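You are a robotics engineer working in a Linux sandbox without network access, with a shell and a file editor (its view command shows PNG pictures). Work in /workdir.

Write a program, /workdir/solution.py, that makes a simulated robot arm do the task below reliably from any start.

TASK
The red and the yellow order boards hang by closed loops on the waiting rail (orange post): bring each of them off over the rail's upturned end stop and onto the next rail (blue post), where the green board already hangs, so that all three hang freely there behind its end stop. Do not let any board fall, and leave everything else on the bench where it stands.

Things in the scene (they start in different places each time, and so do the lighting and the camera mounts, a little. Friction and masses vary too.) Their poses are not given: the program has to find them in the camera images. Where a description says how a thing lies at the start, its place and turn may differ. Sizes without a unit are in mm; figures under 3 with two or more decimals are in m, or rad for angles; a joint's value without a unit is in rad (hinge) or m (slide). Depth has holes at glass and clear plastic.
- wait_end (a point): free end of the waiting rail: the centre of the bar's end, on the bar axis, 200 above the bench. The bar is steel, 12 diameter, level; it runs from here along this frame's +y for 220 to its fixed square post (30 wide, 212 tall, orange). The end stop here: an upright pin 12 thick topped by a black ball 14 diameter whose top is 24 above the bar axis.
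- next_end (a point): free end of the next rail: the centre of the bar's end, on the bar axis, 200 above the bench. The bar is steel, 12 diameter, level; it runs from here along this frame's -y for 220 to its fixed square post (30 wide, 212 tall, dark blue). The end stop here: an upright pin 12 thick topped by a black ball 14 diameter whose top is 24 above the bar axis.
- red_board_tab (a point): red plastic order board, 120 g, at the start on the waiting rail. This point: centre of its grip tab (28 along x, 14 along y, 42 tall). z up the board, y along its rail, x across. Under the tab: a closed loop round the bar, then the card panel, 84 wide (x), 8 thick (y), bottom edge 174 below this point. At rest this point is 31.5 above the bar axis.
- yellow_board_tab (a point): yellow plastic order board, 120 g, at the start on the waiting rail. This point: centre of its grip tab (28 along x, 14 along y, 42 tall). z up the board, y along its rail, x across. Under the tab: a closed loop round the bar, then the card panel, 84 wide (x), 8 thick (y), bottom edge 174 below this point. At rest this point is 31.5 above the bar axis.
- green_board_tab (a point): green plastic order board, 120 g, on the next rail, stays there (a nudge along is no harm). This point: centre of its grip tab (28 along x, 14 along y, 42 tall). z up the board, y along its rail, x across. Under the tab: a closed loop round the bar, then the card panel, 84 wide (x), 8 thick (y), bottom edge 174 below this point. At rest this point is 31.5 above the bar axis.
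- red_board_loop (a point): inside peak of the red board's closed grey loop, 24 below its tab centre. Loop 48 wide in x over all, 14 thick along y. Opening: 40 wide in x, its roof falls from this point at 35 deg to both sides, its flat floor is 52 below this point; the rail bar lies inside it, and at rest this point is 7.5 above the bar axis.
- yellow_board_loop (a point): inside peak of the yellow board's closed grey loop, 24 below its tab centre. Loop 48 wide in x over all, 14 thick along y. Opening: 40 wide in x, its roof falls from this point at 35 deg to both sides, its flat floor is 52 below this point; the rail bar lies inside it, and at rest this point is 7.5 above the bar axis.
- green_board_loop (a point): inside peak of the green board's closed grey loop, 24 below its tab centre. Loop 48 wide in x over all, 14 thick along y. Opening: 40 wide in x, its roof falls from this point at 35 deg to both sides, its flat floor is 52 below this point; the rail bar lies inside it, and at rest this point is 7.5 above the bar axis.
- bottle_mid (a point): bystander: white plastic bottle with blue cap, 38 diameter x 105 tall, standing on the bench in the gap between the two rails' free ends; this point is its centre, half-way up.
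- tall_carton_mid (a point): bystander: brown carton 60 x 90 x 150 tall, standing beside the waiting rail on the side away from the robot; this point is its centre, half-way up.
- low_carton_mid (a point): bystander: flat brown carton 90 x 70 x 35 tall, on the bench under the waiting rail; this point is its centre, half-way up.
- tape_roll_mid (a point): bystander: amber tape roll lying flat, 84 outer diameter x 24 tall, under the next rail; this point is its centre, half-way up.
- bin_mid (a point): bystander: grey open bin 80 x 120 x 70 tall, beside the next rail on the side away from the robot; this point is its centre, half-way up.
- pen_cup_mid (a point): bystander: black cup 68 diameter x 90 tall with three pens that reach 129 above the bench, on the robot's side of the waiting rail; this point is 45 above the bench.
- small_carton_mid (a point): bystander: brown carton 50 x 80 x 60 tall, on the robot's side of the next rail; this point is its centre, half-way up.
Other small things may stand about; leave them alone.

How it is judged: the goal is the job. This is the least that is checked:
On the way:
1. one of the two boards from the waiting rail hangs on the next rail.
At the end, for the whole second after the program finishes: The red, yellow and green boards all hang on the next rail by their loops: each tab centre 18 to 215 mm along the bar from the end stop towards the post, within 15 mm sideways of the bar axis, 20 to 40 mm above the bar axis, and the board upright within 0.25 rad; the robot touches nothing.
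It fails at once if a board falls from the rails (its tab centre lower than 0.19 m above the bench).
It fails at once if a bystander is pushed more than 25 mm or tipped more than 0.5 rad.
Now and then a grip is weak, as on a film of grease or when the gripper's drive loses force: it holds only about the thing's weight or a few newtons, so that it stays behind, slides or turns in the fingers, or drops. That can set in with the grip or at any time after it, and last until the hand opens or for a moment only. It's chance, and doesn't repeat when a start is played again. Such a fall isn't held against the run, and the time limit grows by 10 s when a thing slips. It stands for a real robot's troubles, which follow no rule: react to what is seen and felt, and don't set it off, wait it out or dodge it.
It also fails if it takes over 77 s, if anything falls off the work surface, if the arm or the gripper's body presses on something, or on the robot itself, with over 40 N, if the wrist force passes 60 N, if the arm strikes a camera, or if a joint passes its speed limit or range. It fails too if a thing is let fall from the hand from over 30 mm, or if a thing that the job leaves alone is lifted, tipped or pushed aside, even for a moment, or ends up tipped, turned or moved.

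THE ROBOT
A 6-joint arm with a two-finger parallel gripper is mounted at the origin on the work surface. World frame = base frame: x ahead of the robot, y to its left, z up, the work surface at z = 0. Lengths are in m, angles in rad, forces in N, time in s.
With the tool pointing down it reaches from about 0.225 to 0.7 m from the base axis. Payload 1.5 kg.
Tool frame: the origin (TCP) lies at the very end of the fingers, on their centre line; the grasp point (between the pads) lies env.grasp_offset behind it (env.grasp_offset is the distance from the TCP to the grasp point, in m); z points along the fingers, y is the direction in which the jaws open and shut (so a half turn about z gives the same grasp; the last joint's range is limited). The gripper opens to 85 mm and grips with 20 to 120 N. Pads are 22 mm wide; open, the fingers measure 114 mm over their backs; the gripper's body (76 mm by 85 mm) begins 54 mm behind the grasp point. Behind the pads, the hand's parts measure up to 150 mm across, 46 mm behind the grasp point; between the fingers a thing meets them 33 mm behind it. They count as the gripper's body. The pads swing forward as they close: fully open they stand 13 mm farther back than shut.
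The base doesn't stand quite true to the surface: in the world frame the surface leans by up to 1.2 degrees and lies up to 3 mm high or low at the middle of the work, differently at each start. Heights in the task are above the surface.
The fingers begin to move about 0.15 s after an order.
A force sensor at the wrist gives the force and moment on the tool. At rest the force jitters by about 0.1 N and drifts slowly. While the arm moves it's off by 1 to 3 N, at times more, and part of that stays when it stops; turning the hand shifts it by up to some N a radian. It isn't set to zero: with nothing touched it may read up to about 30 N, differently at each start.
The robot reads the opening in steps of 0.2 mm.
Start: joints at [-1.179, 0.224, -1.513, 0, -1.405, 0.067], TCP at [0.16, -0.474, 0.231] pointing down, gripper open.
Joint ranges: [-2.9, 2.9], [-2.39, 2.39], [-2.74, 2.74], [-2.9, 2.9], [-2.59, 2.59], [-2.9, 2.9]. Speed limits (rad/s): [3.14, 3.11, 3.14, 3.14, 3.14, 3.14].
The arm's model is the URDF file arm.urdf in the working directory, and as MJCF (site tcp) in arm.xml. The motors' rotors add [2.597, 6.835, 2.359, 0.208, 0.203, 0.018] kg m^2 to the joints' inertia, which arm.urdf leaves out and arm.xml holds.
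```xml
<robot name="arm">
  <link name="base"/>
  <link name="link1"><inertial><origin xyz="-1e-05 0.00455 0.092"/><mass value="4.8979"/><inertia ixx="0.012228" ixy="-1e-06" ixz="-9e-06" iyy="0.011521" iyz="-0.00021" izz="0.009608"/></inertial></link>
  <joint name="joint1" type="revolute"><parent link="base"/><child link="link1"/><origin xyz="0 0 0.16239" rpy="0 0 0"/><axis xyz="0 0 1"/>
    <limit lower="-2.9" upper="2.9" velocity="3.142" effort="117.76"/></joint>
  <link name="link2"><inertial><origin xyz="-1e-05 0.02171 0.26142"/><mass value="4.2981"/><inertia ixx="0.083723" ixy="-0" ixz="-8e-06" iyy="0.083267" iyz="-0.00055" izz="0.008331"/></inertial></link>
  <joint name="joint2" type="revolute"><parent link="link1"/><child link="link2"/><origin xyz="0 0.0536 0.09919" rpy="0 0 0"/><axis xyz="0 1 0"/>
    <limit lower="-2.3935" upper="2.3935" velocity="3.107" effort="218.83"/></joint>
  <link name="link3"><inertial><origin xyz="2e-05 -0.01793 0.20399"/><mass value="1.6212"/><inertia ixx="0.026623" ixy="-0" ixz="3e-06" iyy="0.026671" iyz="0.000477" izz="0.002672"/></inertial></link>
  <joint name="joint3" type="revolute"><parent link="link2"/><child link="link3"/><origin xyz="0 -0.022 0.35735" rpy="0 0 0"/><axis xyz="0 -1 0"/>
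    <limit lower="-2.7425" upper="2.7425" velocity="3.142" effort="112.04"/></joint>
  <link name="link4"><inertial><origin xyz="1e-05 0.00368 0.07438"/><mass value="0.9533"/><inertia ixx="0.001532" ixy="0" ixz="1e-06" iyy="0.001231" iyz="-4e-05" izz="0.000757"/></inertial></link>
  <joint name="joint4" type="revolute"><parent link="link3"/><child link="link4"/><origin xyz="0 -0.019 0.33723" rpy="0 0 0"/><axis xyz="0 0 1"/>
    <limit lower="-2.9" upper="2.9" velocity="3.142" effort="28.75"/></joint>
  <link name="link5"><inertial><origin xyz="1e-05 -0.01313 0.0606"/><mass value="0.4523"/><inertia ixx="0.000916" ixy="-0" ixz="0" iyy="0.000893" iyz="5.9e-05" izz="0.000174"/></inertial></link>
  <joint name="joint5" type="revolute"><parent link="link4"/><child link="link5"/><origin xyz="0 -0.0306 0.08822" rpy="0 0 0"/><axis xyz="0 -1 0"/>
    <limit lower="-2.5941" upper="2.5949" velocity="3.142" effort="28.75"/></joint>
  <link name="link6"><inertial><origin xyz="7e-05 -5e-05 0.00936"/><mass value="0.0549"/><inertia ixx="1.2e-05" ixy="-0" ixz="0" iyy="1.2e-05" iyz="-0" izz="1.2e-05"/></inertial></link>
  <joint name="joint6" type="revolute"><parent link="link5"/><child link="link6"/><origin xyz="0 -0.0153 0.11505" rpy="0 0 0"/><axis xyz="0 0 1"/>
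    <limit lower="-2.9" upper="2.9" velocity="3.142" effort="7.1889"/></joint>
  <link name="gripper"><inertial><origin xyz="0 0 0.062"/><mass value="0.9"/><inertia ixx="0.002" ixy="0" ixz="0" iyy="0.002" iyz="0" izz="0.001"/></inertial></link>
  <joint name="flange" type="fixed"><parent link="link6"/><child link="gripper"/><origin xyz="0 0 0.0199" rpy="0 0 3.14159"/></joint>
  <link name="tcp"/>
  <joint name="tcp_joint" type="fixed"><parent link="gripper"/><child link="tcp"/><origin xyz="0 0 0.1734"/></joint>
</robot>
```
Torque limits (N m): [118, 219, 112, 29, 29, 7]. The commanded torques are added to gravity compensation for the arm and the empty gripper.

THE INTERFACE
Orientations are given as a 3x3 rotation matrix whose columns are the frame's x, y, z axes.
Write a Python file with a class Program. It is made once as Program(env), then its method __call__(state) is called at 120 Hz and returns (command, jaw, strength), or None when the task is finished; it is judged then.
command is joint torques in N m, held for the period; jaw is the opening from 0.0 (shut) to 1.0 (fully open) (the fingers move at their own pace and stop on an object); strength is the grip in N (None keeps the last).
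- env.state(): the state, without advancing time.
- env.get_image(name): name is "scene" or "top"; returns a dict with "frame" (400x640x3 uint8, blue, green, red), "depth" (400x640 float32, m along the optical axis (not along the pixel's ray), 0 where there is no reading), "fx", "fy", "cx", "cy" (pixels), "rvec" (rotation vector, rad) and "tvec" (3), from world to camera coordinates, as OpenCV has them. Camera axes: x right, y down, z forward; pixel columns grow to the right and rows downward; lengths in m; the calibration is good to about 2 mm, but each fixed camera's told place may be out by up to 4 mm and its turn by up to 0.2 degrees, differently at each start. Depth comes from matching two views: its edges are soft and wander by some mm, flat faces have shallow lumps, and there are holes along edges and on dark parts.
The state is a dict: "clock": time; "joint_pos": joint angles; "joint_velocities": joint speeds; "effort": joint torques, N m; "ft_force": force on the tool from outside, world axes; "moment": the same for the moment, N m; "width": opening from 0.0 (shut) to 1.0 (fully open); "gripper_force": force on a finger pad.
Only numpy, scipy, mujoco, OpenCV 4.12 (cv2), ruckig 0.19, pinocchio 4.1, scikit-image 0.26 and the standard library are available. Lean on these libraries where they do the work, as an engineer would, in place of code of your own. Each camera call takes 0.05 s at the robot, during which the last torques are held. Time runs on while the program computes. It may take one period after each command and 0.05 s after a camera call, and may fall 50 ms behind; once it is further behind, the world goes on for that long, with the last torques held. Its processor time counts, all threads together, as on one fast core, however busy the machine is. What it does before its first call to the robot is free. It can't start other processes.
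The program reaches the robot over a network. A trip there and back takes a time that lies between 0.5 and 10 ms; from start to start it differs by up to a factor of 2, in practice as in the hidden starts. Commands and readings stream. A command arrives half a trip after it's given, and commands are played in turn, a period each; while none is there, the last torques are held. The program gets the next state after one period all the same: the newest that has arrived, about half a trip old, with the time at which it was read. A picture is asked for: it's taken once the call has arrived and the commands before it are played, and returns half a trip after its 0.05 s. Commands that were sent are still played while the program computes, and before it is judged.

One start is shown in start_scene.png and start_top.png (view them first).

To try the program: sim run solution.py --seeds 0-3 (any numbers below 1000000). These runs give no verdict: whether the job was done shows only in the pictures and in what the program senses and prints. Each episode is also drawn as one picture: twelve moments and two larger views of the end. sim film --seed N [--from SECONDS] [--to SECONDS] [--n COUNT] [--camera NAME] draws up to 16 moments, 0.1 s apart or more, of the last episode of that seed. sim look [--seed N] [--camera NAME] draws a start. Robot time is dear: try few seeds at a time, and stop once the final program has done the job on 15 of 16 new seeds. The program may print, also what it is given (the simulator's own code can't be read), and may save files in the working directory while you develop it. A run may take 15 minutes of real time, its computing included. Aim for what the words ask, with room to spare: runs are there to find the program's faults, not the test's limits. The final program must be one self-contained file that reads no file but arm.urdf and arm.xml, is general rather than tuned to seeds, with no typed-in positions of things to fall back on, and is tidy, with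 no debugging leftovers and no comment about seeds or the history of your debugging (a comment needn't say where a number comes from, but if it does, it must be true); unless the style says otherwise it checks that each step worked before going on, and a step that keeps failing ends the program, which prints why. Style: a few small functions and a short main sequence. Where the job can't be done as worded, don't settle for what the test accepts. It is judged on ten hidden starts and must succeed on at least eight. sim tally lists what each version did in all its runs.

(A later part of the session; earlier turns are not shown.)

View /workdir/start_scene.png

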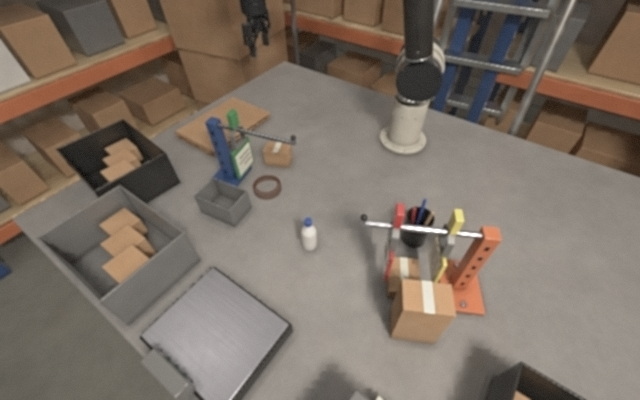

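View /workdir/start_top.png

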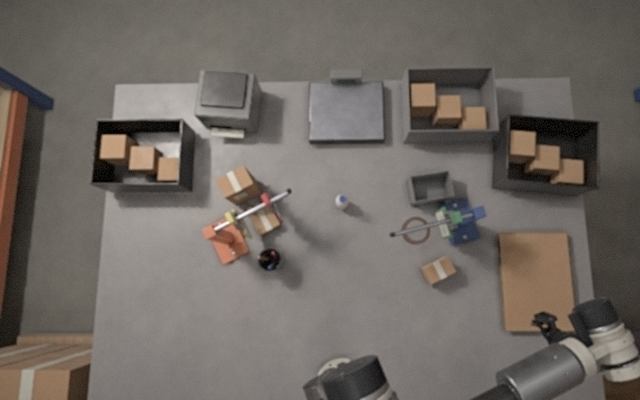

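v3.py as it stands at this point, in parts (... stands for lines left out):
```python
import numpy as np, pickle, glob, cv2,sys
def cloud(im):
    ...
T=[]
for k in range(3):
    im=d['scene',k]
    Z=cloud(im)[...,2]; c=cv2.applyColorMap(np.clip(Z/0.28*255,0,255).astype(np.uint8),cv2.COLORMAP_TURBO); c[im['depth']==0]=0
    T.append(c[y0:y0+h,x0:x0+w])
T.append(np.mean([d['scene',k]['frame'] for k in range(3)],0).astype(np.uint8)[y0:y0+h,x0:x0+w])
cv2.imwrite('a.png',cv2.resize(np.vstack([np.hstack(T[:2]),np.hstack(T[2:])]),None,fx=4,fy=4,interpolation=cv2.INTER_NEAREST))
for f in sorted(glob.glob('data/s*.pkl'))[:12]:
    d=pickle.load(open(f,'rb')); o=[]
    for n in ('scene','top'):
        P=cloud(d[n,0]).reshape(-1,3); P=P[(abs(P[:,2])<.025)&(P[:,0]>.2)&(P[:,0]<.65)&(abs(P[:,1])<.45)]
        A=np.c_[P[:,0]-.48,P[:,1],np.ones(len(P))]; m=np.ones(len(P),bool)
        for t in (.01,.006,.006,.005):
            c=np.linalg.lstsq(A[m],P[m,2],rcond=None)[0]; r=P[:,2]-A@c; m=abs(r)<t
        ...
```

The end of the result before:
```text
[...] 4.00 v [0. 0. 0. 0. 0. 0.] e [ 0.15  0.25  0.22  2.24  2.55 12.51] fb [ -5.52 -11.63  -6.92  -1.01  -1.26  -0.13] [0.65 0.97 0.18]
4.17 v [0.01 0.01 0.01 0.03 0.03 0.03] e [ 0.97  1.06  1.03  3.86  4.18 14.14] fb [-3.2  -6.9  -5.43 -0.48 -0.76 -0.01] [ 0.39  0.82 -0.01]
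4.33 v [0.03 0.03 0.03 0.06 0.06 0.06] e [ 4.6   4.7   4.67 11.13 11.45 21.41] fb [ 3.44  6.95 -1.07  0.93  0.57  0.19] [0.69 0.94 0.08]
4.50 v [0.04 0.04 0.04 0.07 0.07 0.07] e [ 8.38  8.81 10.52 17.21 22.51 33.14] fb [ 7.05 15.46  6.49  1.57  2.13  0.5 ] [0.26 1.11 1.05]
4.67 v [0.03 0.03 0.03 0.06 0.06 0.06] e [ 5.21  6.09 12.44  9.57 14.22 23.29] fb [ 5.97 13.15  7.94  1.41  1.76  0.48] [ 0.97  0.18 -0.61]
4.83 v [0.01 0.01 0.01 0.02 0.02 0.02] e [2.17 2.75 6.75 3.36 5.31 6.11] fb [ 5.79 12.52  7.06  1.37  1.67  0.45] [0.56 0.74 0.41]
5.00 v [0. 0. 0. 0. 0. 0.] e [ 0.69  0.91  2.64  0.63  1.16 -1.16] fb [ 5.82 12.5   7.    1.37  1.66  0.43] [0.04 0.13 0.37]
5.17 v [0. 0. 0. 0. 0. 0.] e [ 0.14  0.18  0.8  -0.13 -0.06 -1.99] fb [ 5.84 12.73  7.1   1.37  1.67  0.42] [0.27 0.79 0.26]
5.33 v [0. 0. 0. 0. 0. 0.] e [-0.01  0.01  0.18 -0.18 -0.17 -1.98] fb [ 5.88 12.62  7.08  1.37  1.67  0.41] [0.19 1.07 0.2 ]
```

```bash
cd /workdir; cat > part_a.py <<'E'
"""Move the red and the yellow order board from the waiting rail to the next rail.

Both fixed cameras map the rails, the boards and whatever stands near them. Each board
is taken by its tab and carried along a path that keeps as clear of all of that as it
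can; on the way the camera checks how the board sits in the fingers.

Lengths are in m. Positions are in the bench frame (z up from the bench top) and frames
are 4x4 matrices. A pose is (x, y, z, yaw, roll, pitch) of the middle of a board's loop.
"""
import itertools
from dataclasses import dataclass

import cv2
import numpy as np
import pinocchio as pin
import ruckig
from scipy import interpolate, ndimage, optimize, spatial
from scipy.spatial.transform import Rotation

DT = 1 / 120

# Rails.
BAR_HEIGHT, BAR_RADIUS, BAR_LENGTH = 0.200, 0.006, 0.220
BALL_HEIGHT, BALL_RADIUS = 0.217, 0.007
POST_ALONG, POST_HALF, POST_HEIGHT = 0.235, 0.015, 0.212

# A board, from the middle of its loop. Boxes are (centre, half sizes).
TAB_Z, PEAK_Z, FLOOR_Z = 0.053, 0.029, -0.023
LOOP_HALF_WIDTH, LOOP_WALL, LOOP_HALF_THICK, ROOF_SLOPE = 0.020, 0.004, 0.007, np.radians(35)
TAB = ((0, 0, TAB_Z), (0.014, 0.007, 0.021))
PANEL = ((0, 0, -0.075), (0.042, 0.004, 0.046))
FINGERS = ((0, 0, TAB_Z + 0.010), (0.014, 0.022, 0.028))
HANG_HEIGHT = BAR_HEIGHT + 0.0315 - TAB_Z
PASS_HEIGHT = (BAR_HEIGHT + BALL_HEIGHT) / 2        # end stop central in the loop

# The bottle, as (height, radius) of spheres that enclose its cap and upper body.
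BOTTLE = ((0.097, 0.013), (0.083, 0.013), (0.068, 0.020), (0.052, 0.020))

HUES = {"red": (-16, 8), "orange": (10, 26), "yellow": (32, 68), "green": (90, 160), "blue": (196, 244)}


class Failure(Exception):
    """The job cannot go on."""


# ---------------------------------------------------------------- geometry

def frame(pose):
    """Frame of a pose, or frames of an array of poses."""
    pose = np.asarray(pose, float)
    result = np.tile(np.eye(4), pose.shape[:-1] + (1, 1))
    result[..., :3, :3] = Rotation.from_euler("ZYX", pose[..., 3:]).as_matrix()
    result[..., :3, 3] = pose[..., :3]
    return result


def apply(transform, points):
    return points @ transform[:3, :3].T + transform[:3, 3]


def unit(vectors):
    return vectors / np.linalg.norm(vectors, axis=-1, keepdims=True)


@dataclass
class Rail:
    end: np.ndarray     # x, y of the free end
    yaw: float
    inward: int         # +1 if the bar runs from its end along the frame's +y, else -1

    def pose(self, along, height):
        """Upright board pose `along` the bar from its end."""
        direction = self.inward * np.array([-np.sin(self.yaw), np.cos(self.yaw)])
        return np.array([*(self.end + along * direction), height, self.yaw, 0, 0])

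    def coordinates(self, points):
        """Distance of points across the bar and along it."""
        local = (points[..., :2] - self.end) @ frame(self.pose(0, 0))[:2, :2]
        return local[..., 0], self.inward * local[..., 1]

    def spheres(self):
        """Rows (x, y, z, radius) that fill the bar and its end stop."""
        bar = [(*self.pose(s, BAR_HEIGHT)[:3], BAR_RADIUS) for s in np.arange(0, BAR_LENGTH, 0.007)]
        return np.array(bar + [(*self.end, PASS_HEIGHT, BAR_RADIUS), (*self.end, BALL_HEIGHT, BALL_RADIUS)])


# ---------------------------------------------------------------- vision

class View:
    """Several shots of one camera merged, in the bench frame as that camera sees it."""

    def __init__(self, shots, bench=None):
        shot = shots[0]
        depths = np.sort([s["depth"] for s in shots], axis=0)
        middle = len(shots) - 1 - np.count_nonzero(depths, axis=0) // 2
        self.depth = np.take_along_axis(depths, middle[None], axis=0)[0]
        self.focal, self.centre = np.array([shot["fx"], shot["fy"]]), np.array([shot["cx"], shot["cy"]])
        pixels = np.dstack(np.indices(self.depth.shape)[::-1])
        rays = np.dstack([(pixels - self.centre) / self.focal, np.ones(self.depth.shape)])
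        from_world = pin.SE3(cv2.Rodrigues(np.array(shot["rvec"]))[0], np.ravel(shot["tvec"])).homogeneous
        local = rays * self.depth[..., None]
        self.bench = fit_bench(apply(np.linalg.inv(from_world), local[::2, ::2])) if bench is None else bench
        self.from_bench = from_world @ self.bench
        to_bench = np.linalg.inv(self.from_bench)
        self.eye, self.points = to_bench[:3, 3], apply(to_bench, local)
        self.height = np.where(in_work_area(self.points) & (self.depth > 0), self.points[..., 2], -1)
        self.image = np.mean([s["frame"] for s in shots], axis=0, dtype=np.float32)
        grey = np.median(self.image[abs(self.height) < 0.004], axis=0)
        self.hsv = cv2.cvtColor(self.image / grey, cv2.COLOR_BGR2HSV)

    def project(self, points):
        local = apply(self.from_bench, points)
        return local[..., :2] / local[..., 2:] * self.focal + self.centre

    def hides(self, points):
        """Whether something stands in front of each point."""
        seen = ndimage.map_coordinates(self.depth, self.project(points).T[::-1], order=0)
        return (seen > 0) & (seen < apply(self.from_bench, points)[:, 2] - 0.02)

    def patch(self, colour, low, high):
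        """Points of the largest patch of a colour between two heights, or None."""
        start, stop = HUES[colour]
        mask = ((self.hsv[..., 0] - start) % 360 < stop - start) & (self.hsv[..., 1] > 0.18)
        labels, _ = ndimage.label(mask & (self.height > low) & (self.height < high))
        sizes = np.bincount(labels.ravel())[1:]
        return self.points[labels == sizes.argmax() + 1] if sizes.max(initial=0) >= 12 else None


def in_work_area(points):
    return (points[..., 0] > 0.2) & (points[..., 0] < 0.72) & (abs(points[..., 1]) < 0.6)


def fit_bench(points):
    """Bench frame in the world, from the plane that most of the low points lie in."""
    points = points[in_work_area(points) & (abs(points[..., 2]) < 0.025)]
    design = np.c_[points[:, :2], np.ones(len(points))]
    inliers = np.ones(len(points), bool)
    for tolerance in (0.010, 0.006, 0.004, 0.004, 0.004):
        plane = np.linalg.lstsq(design[inliers], points[inliers, 2], rcond=None)[0]
        inliers = abs(points[:, 2] - design @ plane) < tolerance
    return frame([0, 0, plane[2], 0, -plane[0], plane[1]])


def dashes(start, stop, step=0.003):
    """A straight edge as short segments, shape (n, 2, 3)."""
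    points = np.linspace(start, stop, int(np.linalg.norm(np.subtract(stop, start)) / step) + 2)
    return np.stack([points[:-1], points[1:]], axis=1)


def ring(centre, axis, radius):
    across = unit(np.cross(axis, [0, 1, 0]))
    angles = np.linspace(0, 2 * np.pi, 33)[:, None]
    points = centre + radius * (np.cos(angles) * across + np.sin(angles) * np.cross(unit(axis), across))
    return np.stack([points[:-1], points[1:]], axis=1)


def rod_outline(start, stop, radius, eye):
    side = radius * unit(np.cross(eye - start, np.subtract(stop, start)))
    return np.vstack([dashes(start + k * side, stop + k * side, 0.006) for k in (-1, 1)])


def box_outline(box, eye):
    """The edges of a box that border a face turned to the eye."""
    centre, half = np.array(box)
    edges = []
    for a, b in itertools.combinations(np.array(list(itertools.product((-1, 1), repeat=3))), 2):
        if sum(a != b) == 1 and any((a == b) & (a * (eye - centre) > half)):
            edges.append(dashes(centre + a * half, centre + b * half))
    return np.vstack(edges)


def rail_outline(eye):
    """Ball, bar and upper post of a rail whose bar runs from the origin along +y."""
    ball = np.array([0, 0, BALL_HEIGHT])
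    post = box_outline(((0, POST_ALONG, POST_HEIGHT / 2), (POST_HALF, POST_HALF, POST_HEIGHT / 2)), eye)
    bar = rod_outline([0, 0.01, BAR_HEIGHT], [0, BAR_LENGTH, BAR_HEIGHT], BAR_RADIUS, eye)
    return np.vstack([ring(ball, eye - ball, BALL_RADIUS), post[post[:, 0, 2] > POST_HEIGHT / 2], bar])


def tab_outline(eye):
    return box_outline(TAB, eye)


def bottle_outline(eye):
    up = np.array([0, 0, 1.0])
    rim = ring(0.089 * up, up, 0.010)
    return np.vstack([ring(0.105 * up, up, 0.010), rim[rim[:, 0, :2] @ eye[:2] > 0],
                      rod_outline(0 * up, 0.068 * up, 0.019, eye)])


def fit_edges(parts, spans):
    """The x within +-spans for which the outlines of parts(x) lie on the strongest edges.

    parts(x) lists (view, frame, outline). The pictures are sampled once across every piece
    of outline, which is taken to move linearly with x.
    """
    spans = np.asarray(spans, float)
    offsets = np.linspace(-16, 16, 321, dtype=np.float32)
    nudged = [parts(1e-4 * row) for row in np.eye(len(spans))]
    strengths, slopes = [], []
    for k, (view, place, outline) in enumerate(parts(0 * spans)):
        edges = outline(apply(np.linalg.inv(place), view.eye))
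        edges = edges[~view.hides(apply(place, edges[:, 0]))]
        if len(edges) == 0:
            continue
        ends = view.project(apply(place, edges))
        middle, normal = ends.mean(axis=1), unit(ends[:, 1] - ends[:, 0])[:, ::-1] * [-1, 1]
        scan = np.float32(middle[:, None] + offsets[:, None] * normal[:, None])
        profile = np.sqrt(cv2.remap(view.image, scan, None, cv2.INTER_CUBIC).clip(0))
        step = ndimage.gaussian_filter1d(profile, 5, axis=1, order=1) * 10
        strengths.append(np.sqrt(np.linalg.norm(step, axis=2) + 0.05))
        moved = np.array([view.project(apply(other[k][1], edges)).mean(axis=1) for other in nudged])
        slopes.append(((moved - middle) * normal).sum(axis=2).T / 1e-4)
    if not strengths:
        raise Failure("what the camera should check is hidden")
    strengths, slopes = np.vstack(strengths), np.vstack(slopes)

    def cost(x):
        index = np.rint((slopes @ x - offsets[0]) * 10).astype(int).clip(0, len(offsets) - 1)
        return -np.take_along_axis(strengths, index, axis=1).sum(axis=0)

    return optimize.differential_evolution(cost, np.c_[-spans, spans], strategy="rand1bin", popsize=20, maxiter=150,
                                           tol=5e-4, polish=False, vectorized=True, updating="deferred", rng=0).x


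def rough_rail(view, colour, inward):
    """A rail from its coloured post and the line of bar-high points that leaves it."""
    post = view.patch(colour, 0.185, 0.222)
    if post is None:
        raise Failure(f"cannot see the {colour} post")
    post = np.median(post[:, :2], axis=0)
    points = view.points[(view.height > 0.19) & (view.height < 0.21)]

    def support(rail):
        across, along = rail.coordinates(points)
        return np.exp(-(across[(along > 0) & (along < BAR_LENGTH - 0.02)] / 0.005) ** 2).sum()

    rails = [Rail(Rail(post, yaw, inward).pose(-POST_ALONG, 0)[:2], yaw, inward) for yaw in np.arange(-1.2, 1.2, 0.01)]
    return max(rails, key=support)


def rough_tab(view, colour, rail):
    """How far along a rail the board of a colour hangs, or None if it does not hang there."""
    points = view.patch(colour, 0.222, 0.262)
    if points is None:
        return None
    across, along = rail.coordinates(np.median(points, axis=0))
    return along if abs(across) < 0.025 and 0 < along < BAR_LENGTH else None


def rail_parts(view, rail, tabs, shift=(0, 0, 0)):
    shift = frame([*shift, 0, 0, 0])
    body = frame([*rail.end, 0, rail.yaw + (rail.inward < 0) * np.pi, 0, 0])
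    return [(view, shift @ body, rail_outline)] + [
        (view, shift @ frame(rail.pose(along, HANG_HEIGHT)), tab_outline) for along in tabs]


def fit_rail(views, rail, tabs, span):
    """A rail and the places of its tabs, refined in views given as (view, shift)."""
    def varied(x):
        return Rail(rail.end + x[:2], rail.yaw + x[2], rail.inward), tabs + x[3:]

    def parts(x):
        return [part for view, shift in views for part in rail_parts(view, *varied(x), shift)]

    return varied(fit_edges(parts, [span, span, span / POST_ALONG] + [span] * len(tabs)))


def standing_points(view, shift, racks):
    """Points on things tall enough for a board to meet, other than the rails and boards."""
    smooth = cv2.morphologyEx(view.depth, cv2.MORPH_GRADIENT, np.ones((3, 3))) < 0.016
    points = view.points[smooth & (view.height > 0.045) & (view.height < 0.165)] - shift
    for rail, tabs in racks:
        across, along = rail.coordinates(points)
        board = (abs(across) < 0.052) & (abs(along[:, None] - tabs).min(axis=1) < 0.018)
        points = points[~board & (np.hypot(across, along - POST_ALONG) > 0.035)]
    return points


def find_bottle(views, points):
    """x, y of the bottle: the slim thing that stands free, refined on its outline."""
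    tree = spatial.cKDTree(points[:, :2])
    spots = points[(points[:, 2] > 0.07) & (points[:, 2] < 0.11), :2]
    inner, outer = (tree.query_ball_point(spots, radius, return_length=True) for radius in (0.026, 0.042))
    spot = spots[np.argmax(inner - 3 * (outer - inner))]
    near = points[tree.query_ball_point(spot, 0.03)]
    spot = near[near[:, 2] > near[:, 2].max() - 0.03, :2].mean(axis=0)

    def parts(x):
        return [(view, frame([*(np.r_[spot + x, 0] + shift), 0, 0, 0]), bottle_outline) for view, shift in views]

    return spot + fit_edges(parts, [0.014, 0.014])


@dataclass
class Layout:
    bench: np.ndarray       # bench frame in the world, from both cameras
    scene_bench: np.ndarray  # the same from the scene camera alone
    waiting: Rail
    target: Rail
    tabs: dict              # colour -> distance along its rail
    obstacles: np.ndarray   # rows (x, y, z, radius)


def survey(scene, top):
    """Map the bench in the scene camera; the top camera refines the map and its place."""
    racks = []
    for post, inward, colours in (("orange", 1, ("red", "yellow")), ("blue", -1, ("green",))):
        rail = rough_rail(scene, post, inward)
        tabs = [rough_tab(scene, colour, rail) for colour in colours]
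        if None in tabs:
            raise Failure(f"cannot see the {' and '.join(colours)} board on the rail of the {post} post")
        racks.append(fit_rail([(scene, np.zeros(3))], rail, np.array(tabs), 0.014))
    shift = fit_edges(lambda x: [part for rack in racks for part in rail_parts(top, *rack, x)], [0.016] * 3)
    views = [(scene, np.zeros(3)), (top, shift)]
    racks = [fit_rail(views, *rack, 0.004) for rack in racks]
    (waiting, (red, yellow)), (target, (green,)) = racks

    points = np.vstack([standing_points(*view, racks) for view in views])
    bottle = find_bottle(views, points)
    points = points[np.linalg.norm(points[:, :2] - bottle, axis=1) > 0.032]
    cells, counts = np.unique(np.round(points / 0.012), axis=0, return_counts=True)
    others = np.insert(cells[counts > 1] * 0.012, 3, 0.008, axis=1)
    obstacles = np.vstack([waiting.spheres(), target.spheres(), [(*bottle, *sphere) for sphere in BOTTLE], others])

    # The cameras' errors are independent, so the truth is sought half-way between them.
    middle = np.r_[(waiting.end + target.end) / 2, BAR_HEIGHT]
    seen = middle + shift - (middle - top.eye) * shift[2] / (middle - top.eye)[2]
    bench = (scene.bench + top.bench @ frame([*(seen - middle), 0, 0, 0])) / 2
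    bench[2, 3] -= 0.6 * apply(bench, middle * [1, 1, 0])[2]    # the bench lies nearer z = 0 than they can tell
    return Layout(bench, scene.bench, waiting, target, {"red": red, "yellow": yellow, "green": green}, obstacles)


# ---------------------------------------------------------------- path planning

POSE_SCALE = np.array([1, 1, 1, 0.06, 0.08, 0.08])      # m of travel that a unit of each coordinate is worth
KEEP_AWAY = 0.022
SHOULDER, WRIST_Z, WRIST_REACH = np.array([0, 0, 0.262]), 0.345, 0.755


def box_distance(points, box):
    excess = abs(points - box[0]) - box[1]
    return np.linalg.norm(excess.clip(0), axis=-1) + excess.max(axis=-1).clip(None, 0)


def board_distance(points):
    """Distance from points in a board's frame to the board and the fingers on it."""
    x, y, z = abs(points[..., 0]), abs(points[..., 1]), points[..., 2]
    roof = (z - PEAK_Z) * np.cos(ROOF_SLOPE) + x * np.sin(ROOF_SLOPE)
    opening = np.maximum.reduce([x - LOOP_HALF_WIDTH, FLOOR_Z - z, roof])
    wall, face = abs(opening - LOOP_WALL / 2) - LOOP_WALL / 2, y - LOOP_HALF_THICK
    loop = np.hypot(wall.clip(0), face.clip(0)) + np.maximum(wall, face).clip(None, 0)
    return np.minimum.reduce([loop, box_distance(points, PANEL), box_distance(points, FINGERS)])


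def gaps(frames, spheres):
    """Gap between boards at frames and spheres; the leading axes broadcast."""
    local = np.einsum("...i,...ij->...j", spheres[..., :3] - frames[..., :3, 3], frames[..., :3, :3])
    return board_distance(local) - spheres[..., 3]


def overreach(frames):
    wrist = frames[..., :3, 3] + WRIST_Z * frames[..., :3, 2]
    return (np.linalg.norm(wrist - SHOULDER, axis=-1) - WRIST_REACH).clip(0)


def resample(poses, step):
    """Poses evenly spaced along a polyline."""
    travel = np.r_[0, np.cumsum(np.linalg.norm(np.diff(poses, axis=0) * POSE_SCALE, axis=1) + 1e-9)]
    return interpolate.interp1d(travel, poses, axis=0)(np.linspace(0, travel[-1], max(int(travel[-1] / step), 6)))


def relax(sketch, obstacles):
    """Bend a spline from a sketched path away from the obstacles, keeping its ends."""
    controls = resample(sketch, 0.012)
    count = len(controls)
    knots = np.r_[0, 0, 0, np.linspace(0, 1, count - 2), 1, 1, 1]
    spline = interpolate.BSpline(knots, np.eye(count), 3)
    basis, scale = spline(np.linspace(0, 1, 3 * count)), POSE_SCALE / 0.01
    first, second = np.diff(np.eye(count), axis=0), np.diff(np.eye(count), 2, axis=0)
    stiffness = 0.01 * first.T @ first + 0.05 * second.T @ second
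    tilt_weight = np.array([0, 0, 0, 0, 0.001, 0.002])
    nudges = np.vstack([np.zeros(6), 1e-3 * np.diag(1 / scale)])[:, None]
    tree = spatial.cKDTree(obstacles[:, :3])

    def cost(inner):
        controls[1:-1] = inner.reshape(-1, 6) / scale
        poses, scaled = basis @ controls, controls * scale
        frames = frame((poses + nudges).reshape(-1, 6)).reshape(7, -1, 4, 4)
        centres = spatial.cKDTree(frames[0, :, :3, 3] - 0.04 * frames[0, :, :3, 2])
        pairs = centres.sparse_distance_matrix(tree, 0.125, output_type="ndarray")
        pairs = pairs[gaps(frames[0, pairs["i"]], obstacles[pairs["j"]]) < KEEP_AWAY]
        crowding = (1 - gaps(frames[:, pairs["i"]], obstacles[pairs["j"]]) / KEEP_AWAY).clip(0) ** 5
        penalty = np.array([np.bincount(pairs["i"], row, len(poses)) for row in crowding])
        penalty = penalty + (overreach(frames) / 0.02) ** 2
        spring = stiffness @ scaled + tilt_weight * scaled
        slope = basis.T @ (penalty[1:] - penalty[0]).T / 1e-3 + 2 * spring
        return penalty[0].sum() + (scaled * spring).sum(), slope[1:-1].ravel()

    cost(optimize.minimize(cost, (controls[1:-1] * scale).ravel(), jac=True, method="L-BFGS-B",
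                           options={"maxfun": 120, "ftol": 1e-4}).x)
    return resample(spline(np.linspace(0, 1, 20 * count)) @ controls, 0.002)


def sketch_path(layout, start, stop, roll):
    """A first guess: off one rail, over the gap (rolled aside if asked), onto the other."""
    waiting, target = layout.waiting, layout.target
    gap = waiting.end - target.end
    out = min(0.03, np.linalg.norm(gap) / 3)
    middle = (waiting.pose(-out, PASS_HEIGHT) + target.pose(-out, PASS_HEIGHT)) / 2
    if np.linalg.norm(gap) < 0.08:
        middle[3] = np.arctan2(-gap[0], gap[1])     # edgeways between the two end stops
    middle[2] += min(0.04, np.linalg.norm(gap) / 4)
    poses = np.array([waiting.pose(start, PASS_HEIGHT), waiting.pose(min(start, 0.02), PASS_HEIGHT),
                      waiting.pose(-out, PASS_HEIGHT), middle, target.pose(-out, PASS_HEIGHT),
                      target.pose(0.02, PASS_HEIGHT), target.pose(stop, PASS_HEIGHT)])
    poses[1:-1, 4] = roll
    return poses


def plan(layout, start, stop):
    """Poses from `start` along the waiting rail to `stop` along the next, and their clearances."""
    best = None
    for roll in (0, 0.4, -0.4):
        path = relax(sketch_path(layout, start, stop, roll), layout.obstacles)
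        frames = frame(path)
        clearance = gaps(frames[:, None], layout.obstacles).min(axis=1) - overreach(frames)
        if best is None or clearance.min() > best[1].min():
            best = path, clearance
        if clearance.min() > 0.0075:
            break
    if best[1].min() < 0.002:
        raise Failure("there is no clear way from one rail to the other")
    return best
E
cat > t1.py <<'E'
import pickle,glob,time,sys
import part_a as A
from part_a import *
np.set_printoptions(suppress=True,linewidth=220,precision=1)
T=[];Ls={};M=[]
for f in sorted(glob.glob('data/s*.pkl')):
    d=pickle.load(open(f,'rb')); t=time.process_time()
    S,Tp=[View([d[k] for k in d if k[0]==n]) for n in ('scene','top')]
    calls=[];fe=A.fit_edges
    def spy(p,s):
        x=fe(p,s); calls.append((p(x),x/np.array(s))); return x
    A.fit_edges=spy; L=survey(S,Tp); A.fit_edges=fe; Ls[f[6:9]]=L
    print(f[6:9],'%.2f'%(time.process_time()-t),len(L.obstacles),' '.join(str(c[1]) for c in calls))
    row=[]
    for V in (S,Tp):
        c=V.project(np.r_[(L.waiting.pose(.2,0)[:2]+L.target.pose(.2,0)[:2])/2,.16]); k=2.2 if V is S else 2.3
        c=c+([15,10] if V is S else 0)
        W=np.array([[k,0,400-k*c[0]],[0,k,190-k*c[1]]]); a=cv2.warpAffine(V.image.astype(np.uint8),W,(800,380),flags=cv2.INTER_CUBIC)
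        for ps,_ in calls[3:]:
            for v,pl,ol in ps:
                if v is V:
                    for q in V.project(apply(pl,ol(apply(np.linalg.inv(pl),V.eye))[:,0]))@W[:,:2].T+W[:,2]: cv2.circle(a,tuple(np.round(q).astype(int).tolist()),0,(255,255,0))
        if V is Tp:
            for q in V.project(L.obstacles[72:,:3])@W[:,:2].T+W[:,2]: cv2.circle(a,tuple(np.round(q).astype(int).tolist()),1,(255,0,255))
        cv2.putText(a,f[6:9],(2,14),0,.5,(0,255,255)); row.append(a)
    T.append(np.hstack(row))
    m=np.zeros((240,320,3),np.uint8); g=(L.waiting.end+L.target.end)/2
    for o in L.obstacles: cv2.circle(m,(int(160-(o[1]-g[1])*500),int(120-(o[0]-g[0])*500)),max(1,int(o[3]*400)),(255,0,255) if o[3]==.008 else (255,255,255))
    for r in (L.waiting,L.target):
        P=[apply(frame(r.pose(0,0)),np.array([x,y*r.inward,0])) for x,y in((-.042,0),(.042,0),(.042,.18),(-.042,.18))]
        cv2.polylines(m,[np.array([(160-(o[1]-g[1])*500,120-(o[0]-g[0])*500) for o in P],np.int32)],True,(0,160,0))
    cv2.putText(m,f[6:9],(2,14),0,.5,(0,255,255)); M.append(m)
pickle.dump(Ls,open('layouts.pkl','wb'))
cv2.imwrite('a.png',np.vstack([T[i] for i in (2,8,10,20)]))
cv2.imwrite('b.png',np.vstack([np.hstack(M[5*i:5*i+5]) for i in range(6)]))
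E
OMP_NUM_THREADS=1 OPENBLAS_NUM_THREADS=1 python t1.py
```

View /workdir/a.png

View /workdir/b.png

```text
000 0.65 875 [ 0.1  0.   0.5 -0.1 -0.2] [ 0.4 -0.4 -0.8 -0.1] [0.3 0.1 0. ] [ 0.3  0.   0.3 -0.   0.1] [-0.2 -0.2  0.2 -0.2] [-0.  -0.2]
001 0.79 986 [-0.1  0.6  0.8 -0.5 -0.3] [ 0.7 -0.4 -1.  -0.3] [-0.6  0.2  0.8] [ 0.1  0.1  0.2 -0.   0.1] [-0.3 -0.6 -0.  -0.7] [-0.  -0.1]
002 0.55 849 [ 0.4 -0.3  0.8 -0.2 -0. ] [-0.1 -0.3 -0.3  0.4] [ 0.5  0.1 -1. ] [-0.  -0.   0.   0.1 -0.3] [-0.1  0.5  0.7  0.6] [-0.4 -0.5]
003 0.71 906 [ 0.1  0.2  0.6 -0.1 -0. ] [ 0.8 -0.6 -1.  -0.4] [ 0.1 -0.1 -0. ] [ 0.1 -0.   0.   0.1 -0. ] [-0.  -0.4 -0.6 -0.9] [-0.2 -0.5]
004 0.74 972 [ 0.3  0.1  0.9 -0.3 -0.1] [ 0.2 -0.1 -0.4  0.3] [-0.2 -0.5  1. ] [ 0.1  0.1 -0.  -0.1 -0. ] [ 0.6 -0.  -1.   0.3] [-0.1  0. ]
005 0.67 658 [ 0.3  0.1  0.9 -0.1 -0.1] [ 0.5 -0.7 -0.9 -0.3] [-0.1  0.1  0. ] [ 0.2  0.  -0.3  0.2  0.1] [-0.6 -0.2  0.5 -0.4] [ 0.8 -0.9]
006 0.75 788 [-0.1 -0.   0.7  1.  -0.2] [ 0.2 -0.5 -0.7 -0.1] [-0.3 -0.2 -0.4] [ 1.   0.3  1.  -0.3  0. ] [-0.  -0.2 -0.  -0.4] [-0.  -0.3]
007 0.73 1002 [ 0.3  0.2  0.9 -0.2 -0.1] [ 0.6 -0.3 -1.  -0.1] [ 0.2 -0.1 -0.2] [-0.   0.1  0.2 -0.1  0. ] [ 0.3 -0.2 -0.4 -0.3] [-0.1 -0.3]
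008 0.74 858 [ 0.4 -0.2  0.8 -0.1 -0.2] [ 0.1 -0.7 -1.   0.6] [-0.  -0.1 -0.7] [-0.2  0.1  0.1  0.  -0.2] [ 1.  -0.2 -1.  -1. ] [0.4 0.3]
009 0.73 822 [ 0.2  0.   1.  -0.3 -0.2] [ 0.7 -0.4 -1.  -0.2] [ 0.4 -0.1 -0. ] [ 0.6  0.1  1.  -0.1 -0.2] [ 0.2 -0.4 -0.3 -0.5] [0.3 0.3]
010 0.75 930 [ 0.3  0.1  0.9 -0.1 -0.1] [ 0.8 -0.4 -1.  -0.5] [-0.4 -0.2  1. ] [ 0.1  0.1  0.1 -0.1  0. ] [-1.  -0.5  0.9  0.1] [-0.4 -0.7]
011 0.85 874 [ 0.3 -0.2  0.9 -0.1 -0.1] [ 1.  -0.9 -1.  -0.9] [-0.5 -0.6 -0.6] [ 0.2 -0.   0.2 -0.1 -0. ] [-0.7  0.2  0.7  0.5] [ 0.9 -0.8]
Traceback (most recent call last):
  File "/workdir/t1.py", line 12, in <module>
    A.fit_edges=spy; L=survey(S,Tp); A.fit_edges=fe; Ls[f[6:9]]=L
                       ~~~~~~^^^^^^
  File "/workdir/part_a.py", line 309, in survey
    rail = rough_rail(scene, post, inward)
  File "/workdir/part_a.py", line 230, in rough_rail
    raise Failure(f"cannot see the {colour} post")
part_a.Failure: cannot see the blue post
```

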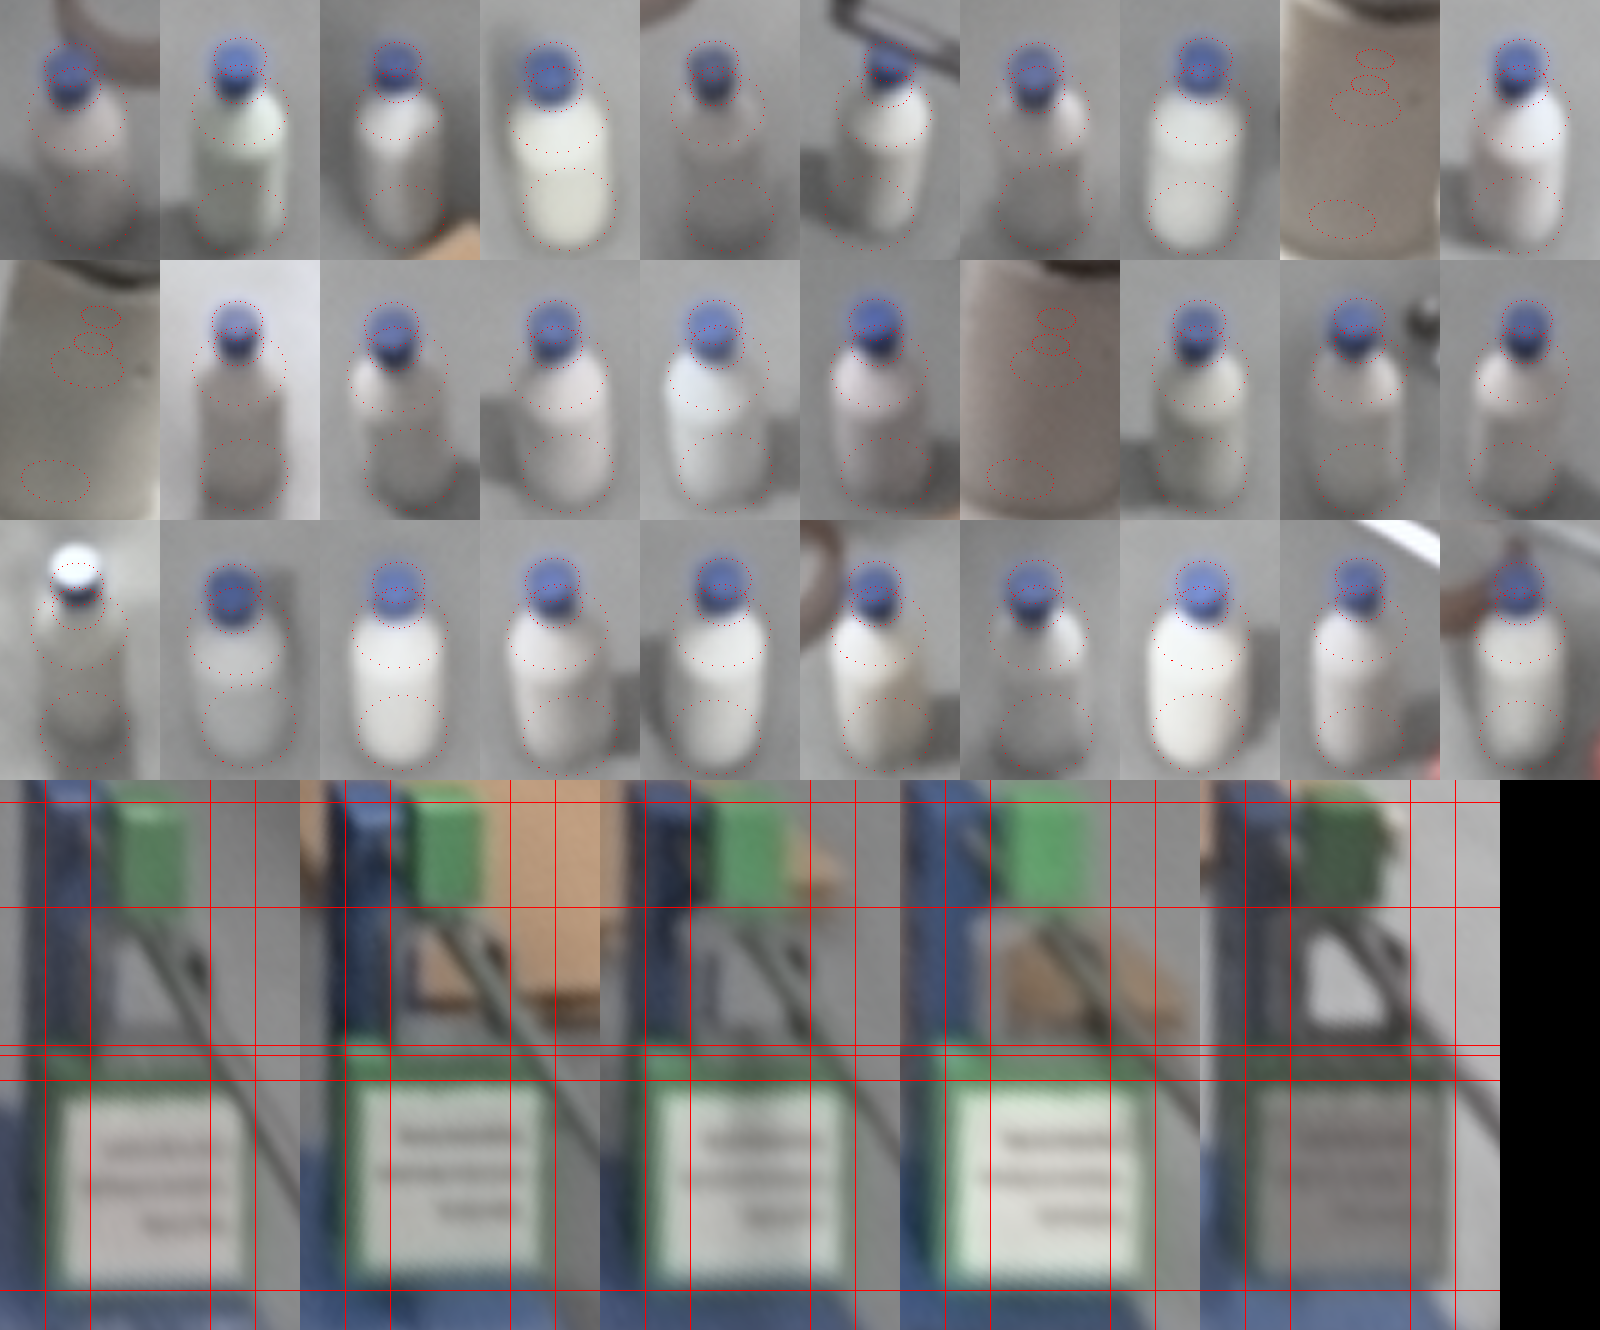

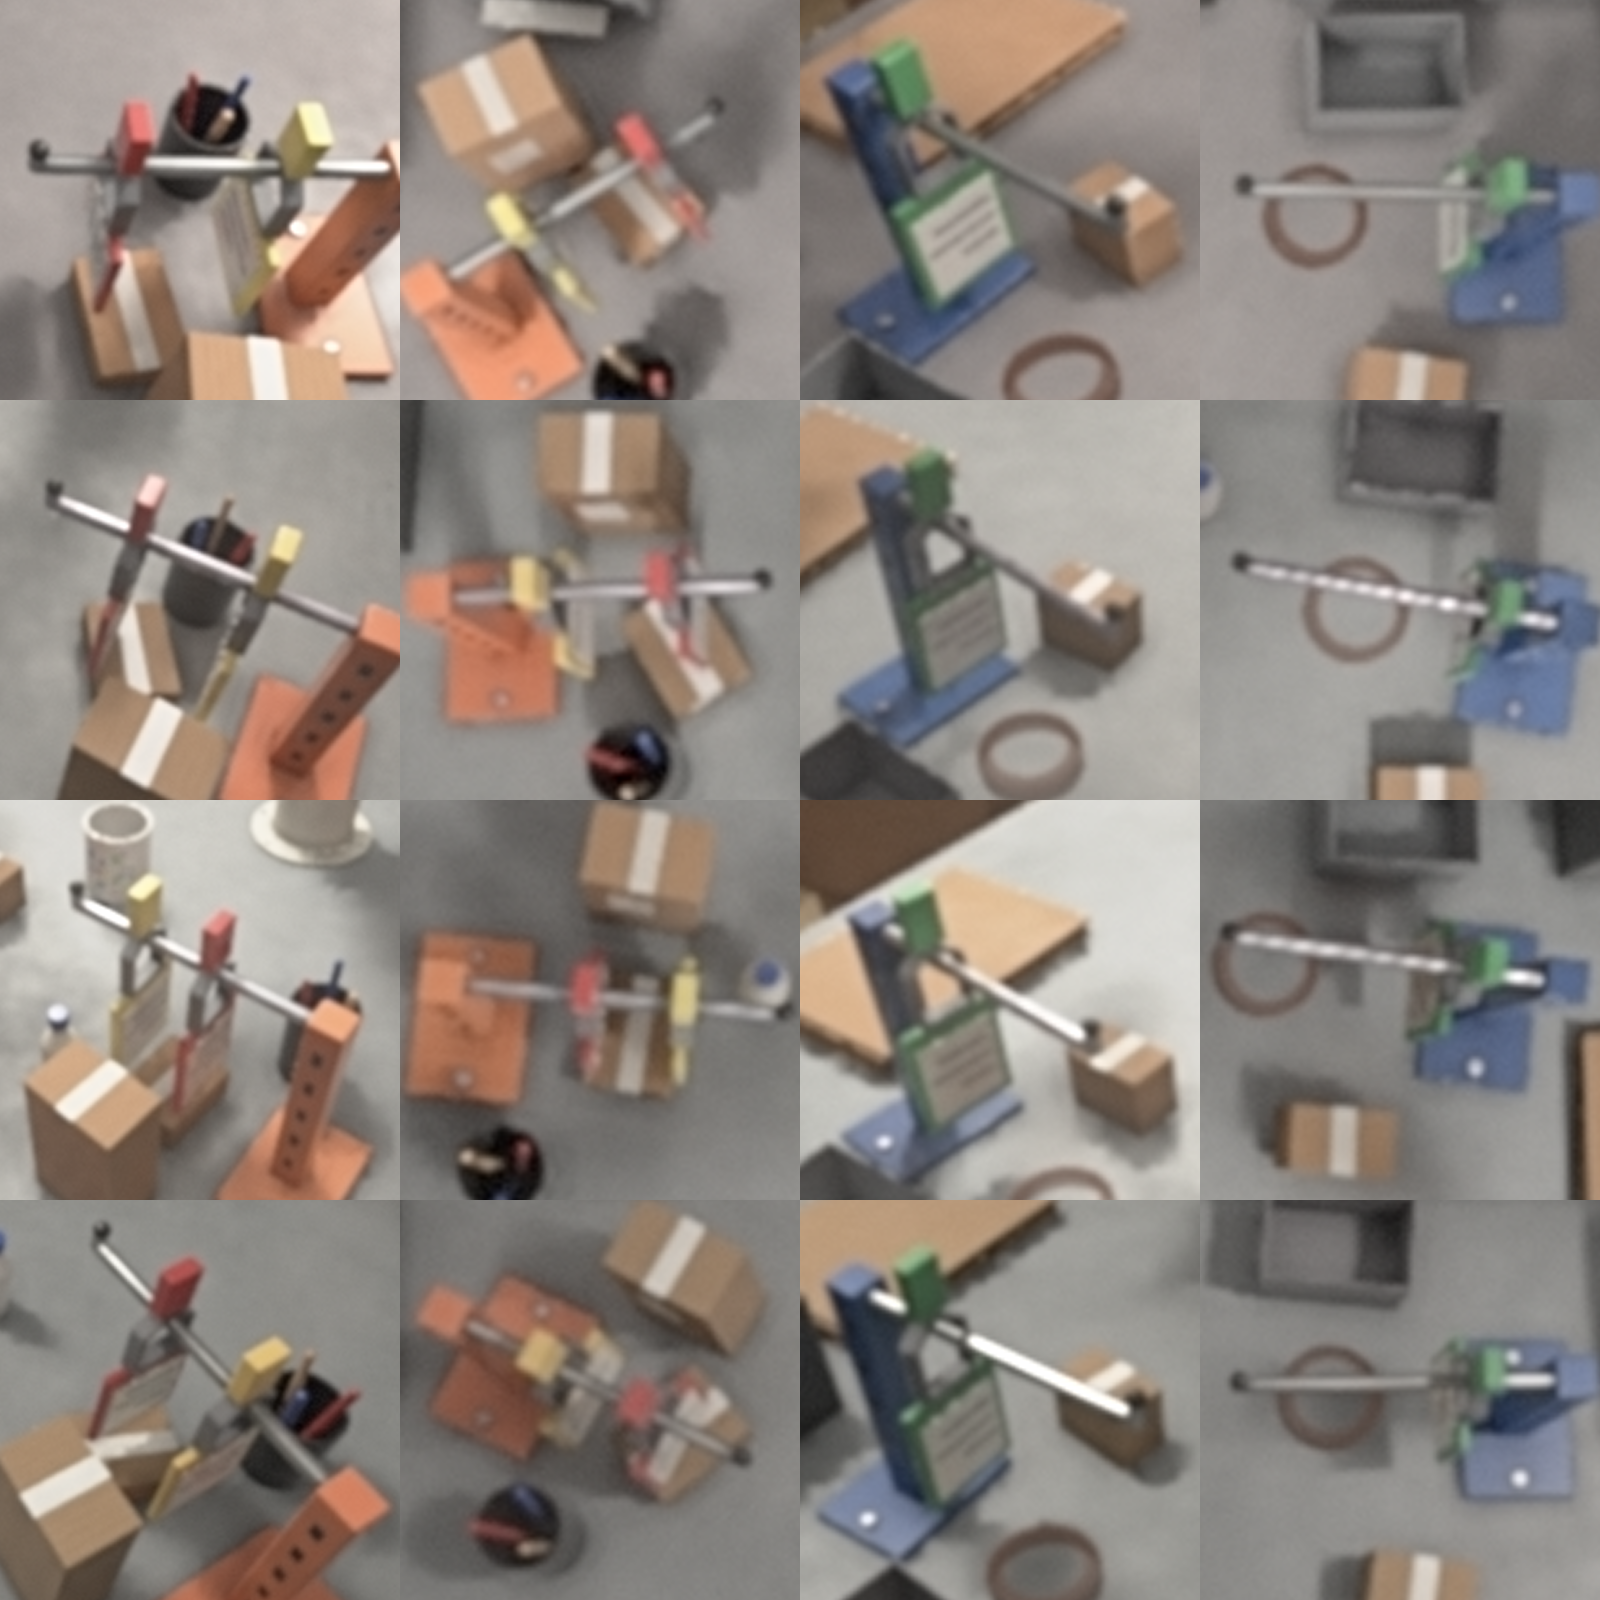

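```bash
cd /workdir; rm -f a.png b.png; python - <<'E'
t=open('part_a.py').read()
a=t.index('def rough_rail'); b=t.index('def rough_tab')
t=t[:a]+'''def rough_rail(scene, top, colour, inward):
    """A rail from its coloured post and the line of bar-high points that leaves it."""
    post = top.patch(colour, 0.185, 0.222)
    if post is None:
        raise Failure(f"cannot see the {colour} post")
    post = top.at_height(post, POST_HEIGHT).mean(axis=0)
    points = scene.at_height(scene.points[(scene.height > 0.17) & (scene.height < 0.208)], BAR_HEIGHT)

    def on_bar(rail):
        across, along = rail.coordinates(points)
        return np.sum((abs(across) < BAR_RADIUS + 0.002) & (along > 0) & (along < BAR_LENGTH - 0.02))

    return max((Rail(Rail(post + [side, 0], yaw, inward).pose(-POST_ALONG, 0)[:2], yaw, inward)
                for yaw in np.arange(-1, 1, 0.015) for side in np.linspace(-0.009, 0.009, 5)), key=on_bar)


'''+t[b:]
t=t.replace("rough_rail(scene, post, inward)","rough_rail(scene, top, post, inward)")
t=t.replace('''    def hides(self''','''    def at_height(self, points, height):
        """x, y where the lines of sight to points cross a height; depth blurs thin things along them."""
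        rays = points - self.eye
        return (self.eye + rays * (height - self.eye[2]) / rays[:, 2:])[:, :2]

    def hides(self''')
t=t.replace('''        local = (points[..., :2] - self.end) @ frame(self.pose(0, 0))[:2, :2]
        return local[..., 0], self.inward * local[..., 1]''','''        offset, cos, sin = points[..., :2] - self.end, np.cos(self.yaw), np.sin(self.yaw)
        return offset @ [cos, sin], self.inward * offset @ [-sin, cos]''')
open('part_a.py','w').write(t)
E
OMP_NUM_THREADS=1 OPENBLAS_NUM_THREADS=1 python t1.py
```

```text
000 0.74 866 [ 0.1  0.3  0.1 -0.4 -0.5] [ 0.2 -0.3 -0.3 -0. ] [ 0.3  0.1 -0. ] [ 0.   0.1 -0.  -0.1 -0. ] [-0.1 -0.1  0.3 -0.1] [-0.  -0.2]
001 0.88 999 [ 0.1 -0.1  0.1  0.3  0.5] [ 0.9 -0.2 -1.  -0.3] [-0.6  0.2  1. ] [ 0.2 -0.   0.1  0.1  0.2] [-0.9 -0.6  0.7 -0.4] [ 0.  -0.1]
002 0.77 819 [ 0.1  0.7  0.  -1.  -1. ] [ 1.  -0.1 -1.   0.1] [ 0.3 -0.1  0.4] [ 0.  -0.  -0.  -0.3  0.1] [-0.  -0.9 -0.5 -0. ] [-0.3 -0.3]
003 1.01 913 [-0.6  0.8 -0.2 -0.8 -0.8] [ 0.2 -0.3 -0.1 -0.1] [ 0.2 -0.1 -0.1] [ 0.8  0.3  1.  -0.1 -0.3] [-0.2 -0.2 -0.4 -0.5] [-0.2 -0.5]
004 0.67 854 [ 0.2  0.7  0.3 -0.7 -0.7] [ 0.1 -0.1  0.2  0.3] [-0.1 -0.2 -0.1] [ 0.1 -0.   0.1 -0.4  0. ] [-0.2 -0.2 -0.1 -0.3] [-0.1 -0.2]
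005 0.65 663 [ 0.   0.2 -0.1 -0.3 -0.3] [ 0.1 -0.5 -0.2 -0. ] [-0.   0.1 -0.1] [ 0.1 -0.1 -0.1  0.1  0.2] [-0.5 -0.   0.4 -0.3] [-0.5 -0.9]
006 0.95 817 [ 0.   0.5  0.2  0.5 -0.6] [ 0.1 -0.3 -0.3  0.1] [-0.2 -0.1 -0.6] [-0.1 -0.1 -0.1  0.1  0. ] [ 0.2 -0.  -0.2 -0.1] [ 0.  -0.3]
007 0.99 1019 [-0.1  0.8 -0.1 -0.8 -0.7] [ 0.2 -0.3 -0.2  0. ] [ 0.2 -0.1 -0.4] [-0.3 -0.  -0.3 -0.2  0. ] [-0.1  0.   0.2  0.1] [-0.1 -0.2]
008 0.66 835 [ 0.1  0.4  0.2 -0.7 -0.8] [ 0.2 -0.3 -0.6  0.9] [-0.2 -0.1 -0.4] [ 0.1  0.1  0.3 -0.  -0.3] [-0.1  0.2  0.5 -1. ] [0.4 0.3]
009 0.64 824 [ 0.1  0.6 -0.1 -0.8 -0.7] [ 0.3 -0.2 -0.3  0. ] [ 0.6 -0.1 -0.2] [ 0.2 -0.   0.3  0.  -0.1] [-0.5 -0.1  0.6 -0.2] [0.4 0.2]
010 0.74 928 [-0.3  0.4 -0.3 -0.6 -0.5] [ 0.6  0.2 -1.   0.1] [-0.3 -0.2  1. ] [-0.1 -0.1 -0.3  0.   0.1] [-1.  -0.3  1.   0.5] [-0.4 -0.7]
011 0.70 863 [ 0.3  0.5  0.2 -0.8  1. ] [ 0.9  0.1 -1.   0.2] [-0.4 -0.4 -0.6] [ 0.3 -0.4  0.6  0.5  0.4] [-0.5 -0.   0.5 -0.2] [ 0.8 -1. ]
012 0.66 768 [ 0.3  0.4  0.3  0.8 -0.5] [ 0.1 -0.5 -0.2 -0. ] [-0.3  0.  -0.1] [-0.1  0.1 -0.1 -0.1 -0.1] [-0.1 -0.2  0.1 -0.6] [-0.1 -0.1]
013 0.81 968 [-0.2  0.5 -0.2 -0.4 -0.3] [ 0.8 -0.2 -1.  -0. ] [ 0.  -0.2  0.3] [-0.2 -0.2 -0.5  0.1  0.1] [-1.  -0.4  0.5 -0.8] [-0.1 -0.3]
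014 0.73 966 [ 0.2  0.6  0.3  0.6 -0.6] [ 0.4 -0.1 -0.4  0.1] [-0.3 -0.   0.3] [-0.3 -0.1 -0.5 -0.2  0.1] [-0.3 -0.2  0.5 -0. ] [-0.1 -0.2]
015 0.77 879 [ 0.1  0.1 -0.1 -0.5 -0.3] [ 0.4 -0.4 -0.8 -0. ] [ 0.2  0.2 -0.2] [ 0.1 -0.   0.4  0.1 -0.1] [-0.5 -0.4  0.6 -0.5] [-0.2 -0.3]
016 0.71 955 [ 0.4 -0.8  0.6  0.8  0.5] [-0.  -0.1 -0.4  0.5] [ 0.2 -0.3 -1. ] [ 0.2 -0.2  0.4  0.1  0.2] [ 0.  -0.   0.  -0.3] [ 0.3 -0.1]
017 0.70 917 [ 0.   0.3 -0.4 -0.3 -0.4] [ 0.7  0.2 -0.4  0.1] [-1.  -0.1  0.5] [-0.  -0.1  0.   0.3  0.1] [-0.4  0.4  0.7  0.8] [0.1 0. ]
018 0.73 939 [-0.1  0.3 -0.1 -0.3 -0.4] [ 0.3  0.1 -0.5  0.3] [-0.3 -0.2  0.9] [-0.1  0.  -0.1 -0.2 -0. ] [-0.1 -0.1  0.3  0.3] [0.3 0.4]
019 0.72 926 [ 0.4  0.4  0.2 -0.8  0.2] [-0.1 -0.8  0.9 -0.4] [ 0.5  0.2 -0.5] [-0.1  0.  -0.2  0.1  0.1] [ 0.6 -0.3 -0.9 -0.2] [-0.1 -0.1]
020 0.71 829 [-0.1  0.6  0.2 -0.6 -0.6] [ 0.4  0.4 -0.7  0.7] [-0.3 -0.2  0.4] [-0.2  0.1  0.   0.1 -0.1] [-0.2  0.   0.4  0.2] [-0.2 -0.3]
021 0.73 1172 [ 0.2  0.1  0.2 -0.2 -0.2] [-0.5 -0.6  0.8 -0.7] [0.1 0.2 0.5] [-0.  -0.  -0.3  0.  -0.1] [-0.4 -0.3  0.  -0.2] [-0.2 -0.3]
022 0.92 868 [ 0.4  0.4  0.3 -0.7 -0.7] [ 0.5  0.1 -0.8  0.4] [-0.1 -0.4  0.6] [-0.3  0.1 -0.3 -0.1 -0.1] [-1.   0.1  1.  -0.2] [-0.2 -0.3]
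023 1.09 886 [ 0.2  0.9  0.3 -0.9  0.2] [ 0.8  0.4 -0.9  0.5] [-0.  -0.4  0.5] [-0.5 -0.1 -0.5  0.  -0. ] [-0.4 -0.6  0.3  0.3] [-0.4  0.8]
024 0.99 834 [-0.1  0.2 -0.3 -0.1 -0.1] [ 0.3 -1.  -0.3 -0.6] [-0.1  0.3 -0.4] [ 0.  -0.1 -0.1  0.1  0.1] [-1.  -0.1  0.9 -0.4] [0.3 0.2]
025 1.03 837 [ 0.2  0.1  0.3 -0.4 -0.4] [ 0.2 -0.2  0.   0.1] [-0.1  0.2  0.2] [ 0.1 -0.   0.2  0.1 -0.1] [ 0.  -0.2  0.  -0.1] [-0.1 -0.3]
026 0.78 804 [-0.2  0.7  0.1 -0.6 -0.5] [ 0.3 -0.4 -0.4 -0. ] [-0.1 -0.2 -0.6] [0.2 0.  0.  0.  0. ] [-0.5 -0.1  0.3 -0. ] [ 0.1 -0.3]
027 0.77 710 [-0.   1.   0.1 -0.9 -0.9] [ 0.4 -0.1 -1.   0.5] [ 0.3 -0.2  0.1] [-0.7 -0.2 -1.  -0.1  0.1] [ 0.1 -0.2  0.  -0.7] [-0.3 -0.3]
028 0.86 789 [ 0.2  0.5  0.  -0.8 -0.7] [ 0.2 -0.  -0.2  0.4] [-0.1  0.  -0.1] [-0.2 -0.  -0.2 -0.   0.1] [ 0.1  0.  -0.   0.1] [-0.3 -0.2]
029 0.68 956 [ 0.2  0.1  0.2 -0.3 -0.2] [ 0.2 -0.4  0.1 -0.1] [-0.2  0.2  0.5] [-0.1 -0.1 -0.1  0.2  0.1] [ 0.1 -0.1  0.  -0.3] [-0.4 -0.4]
```

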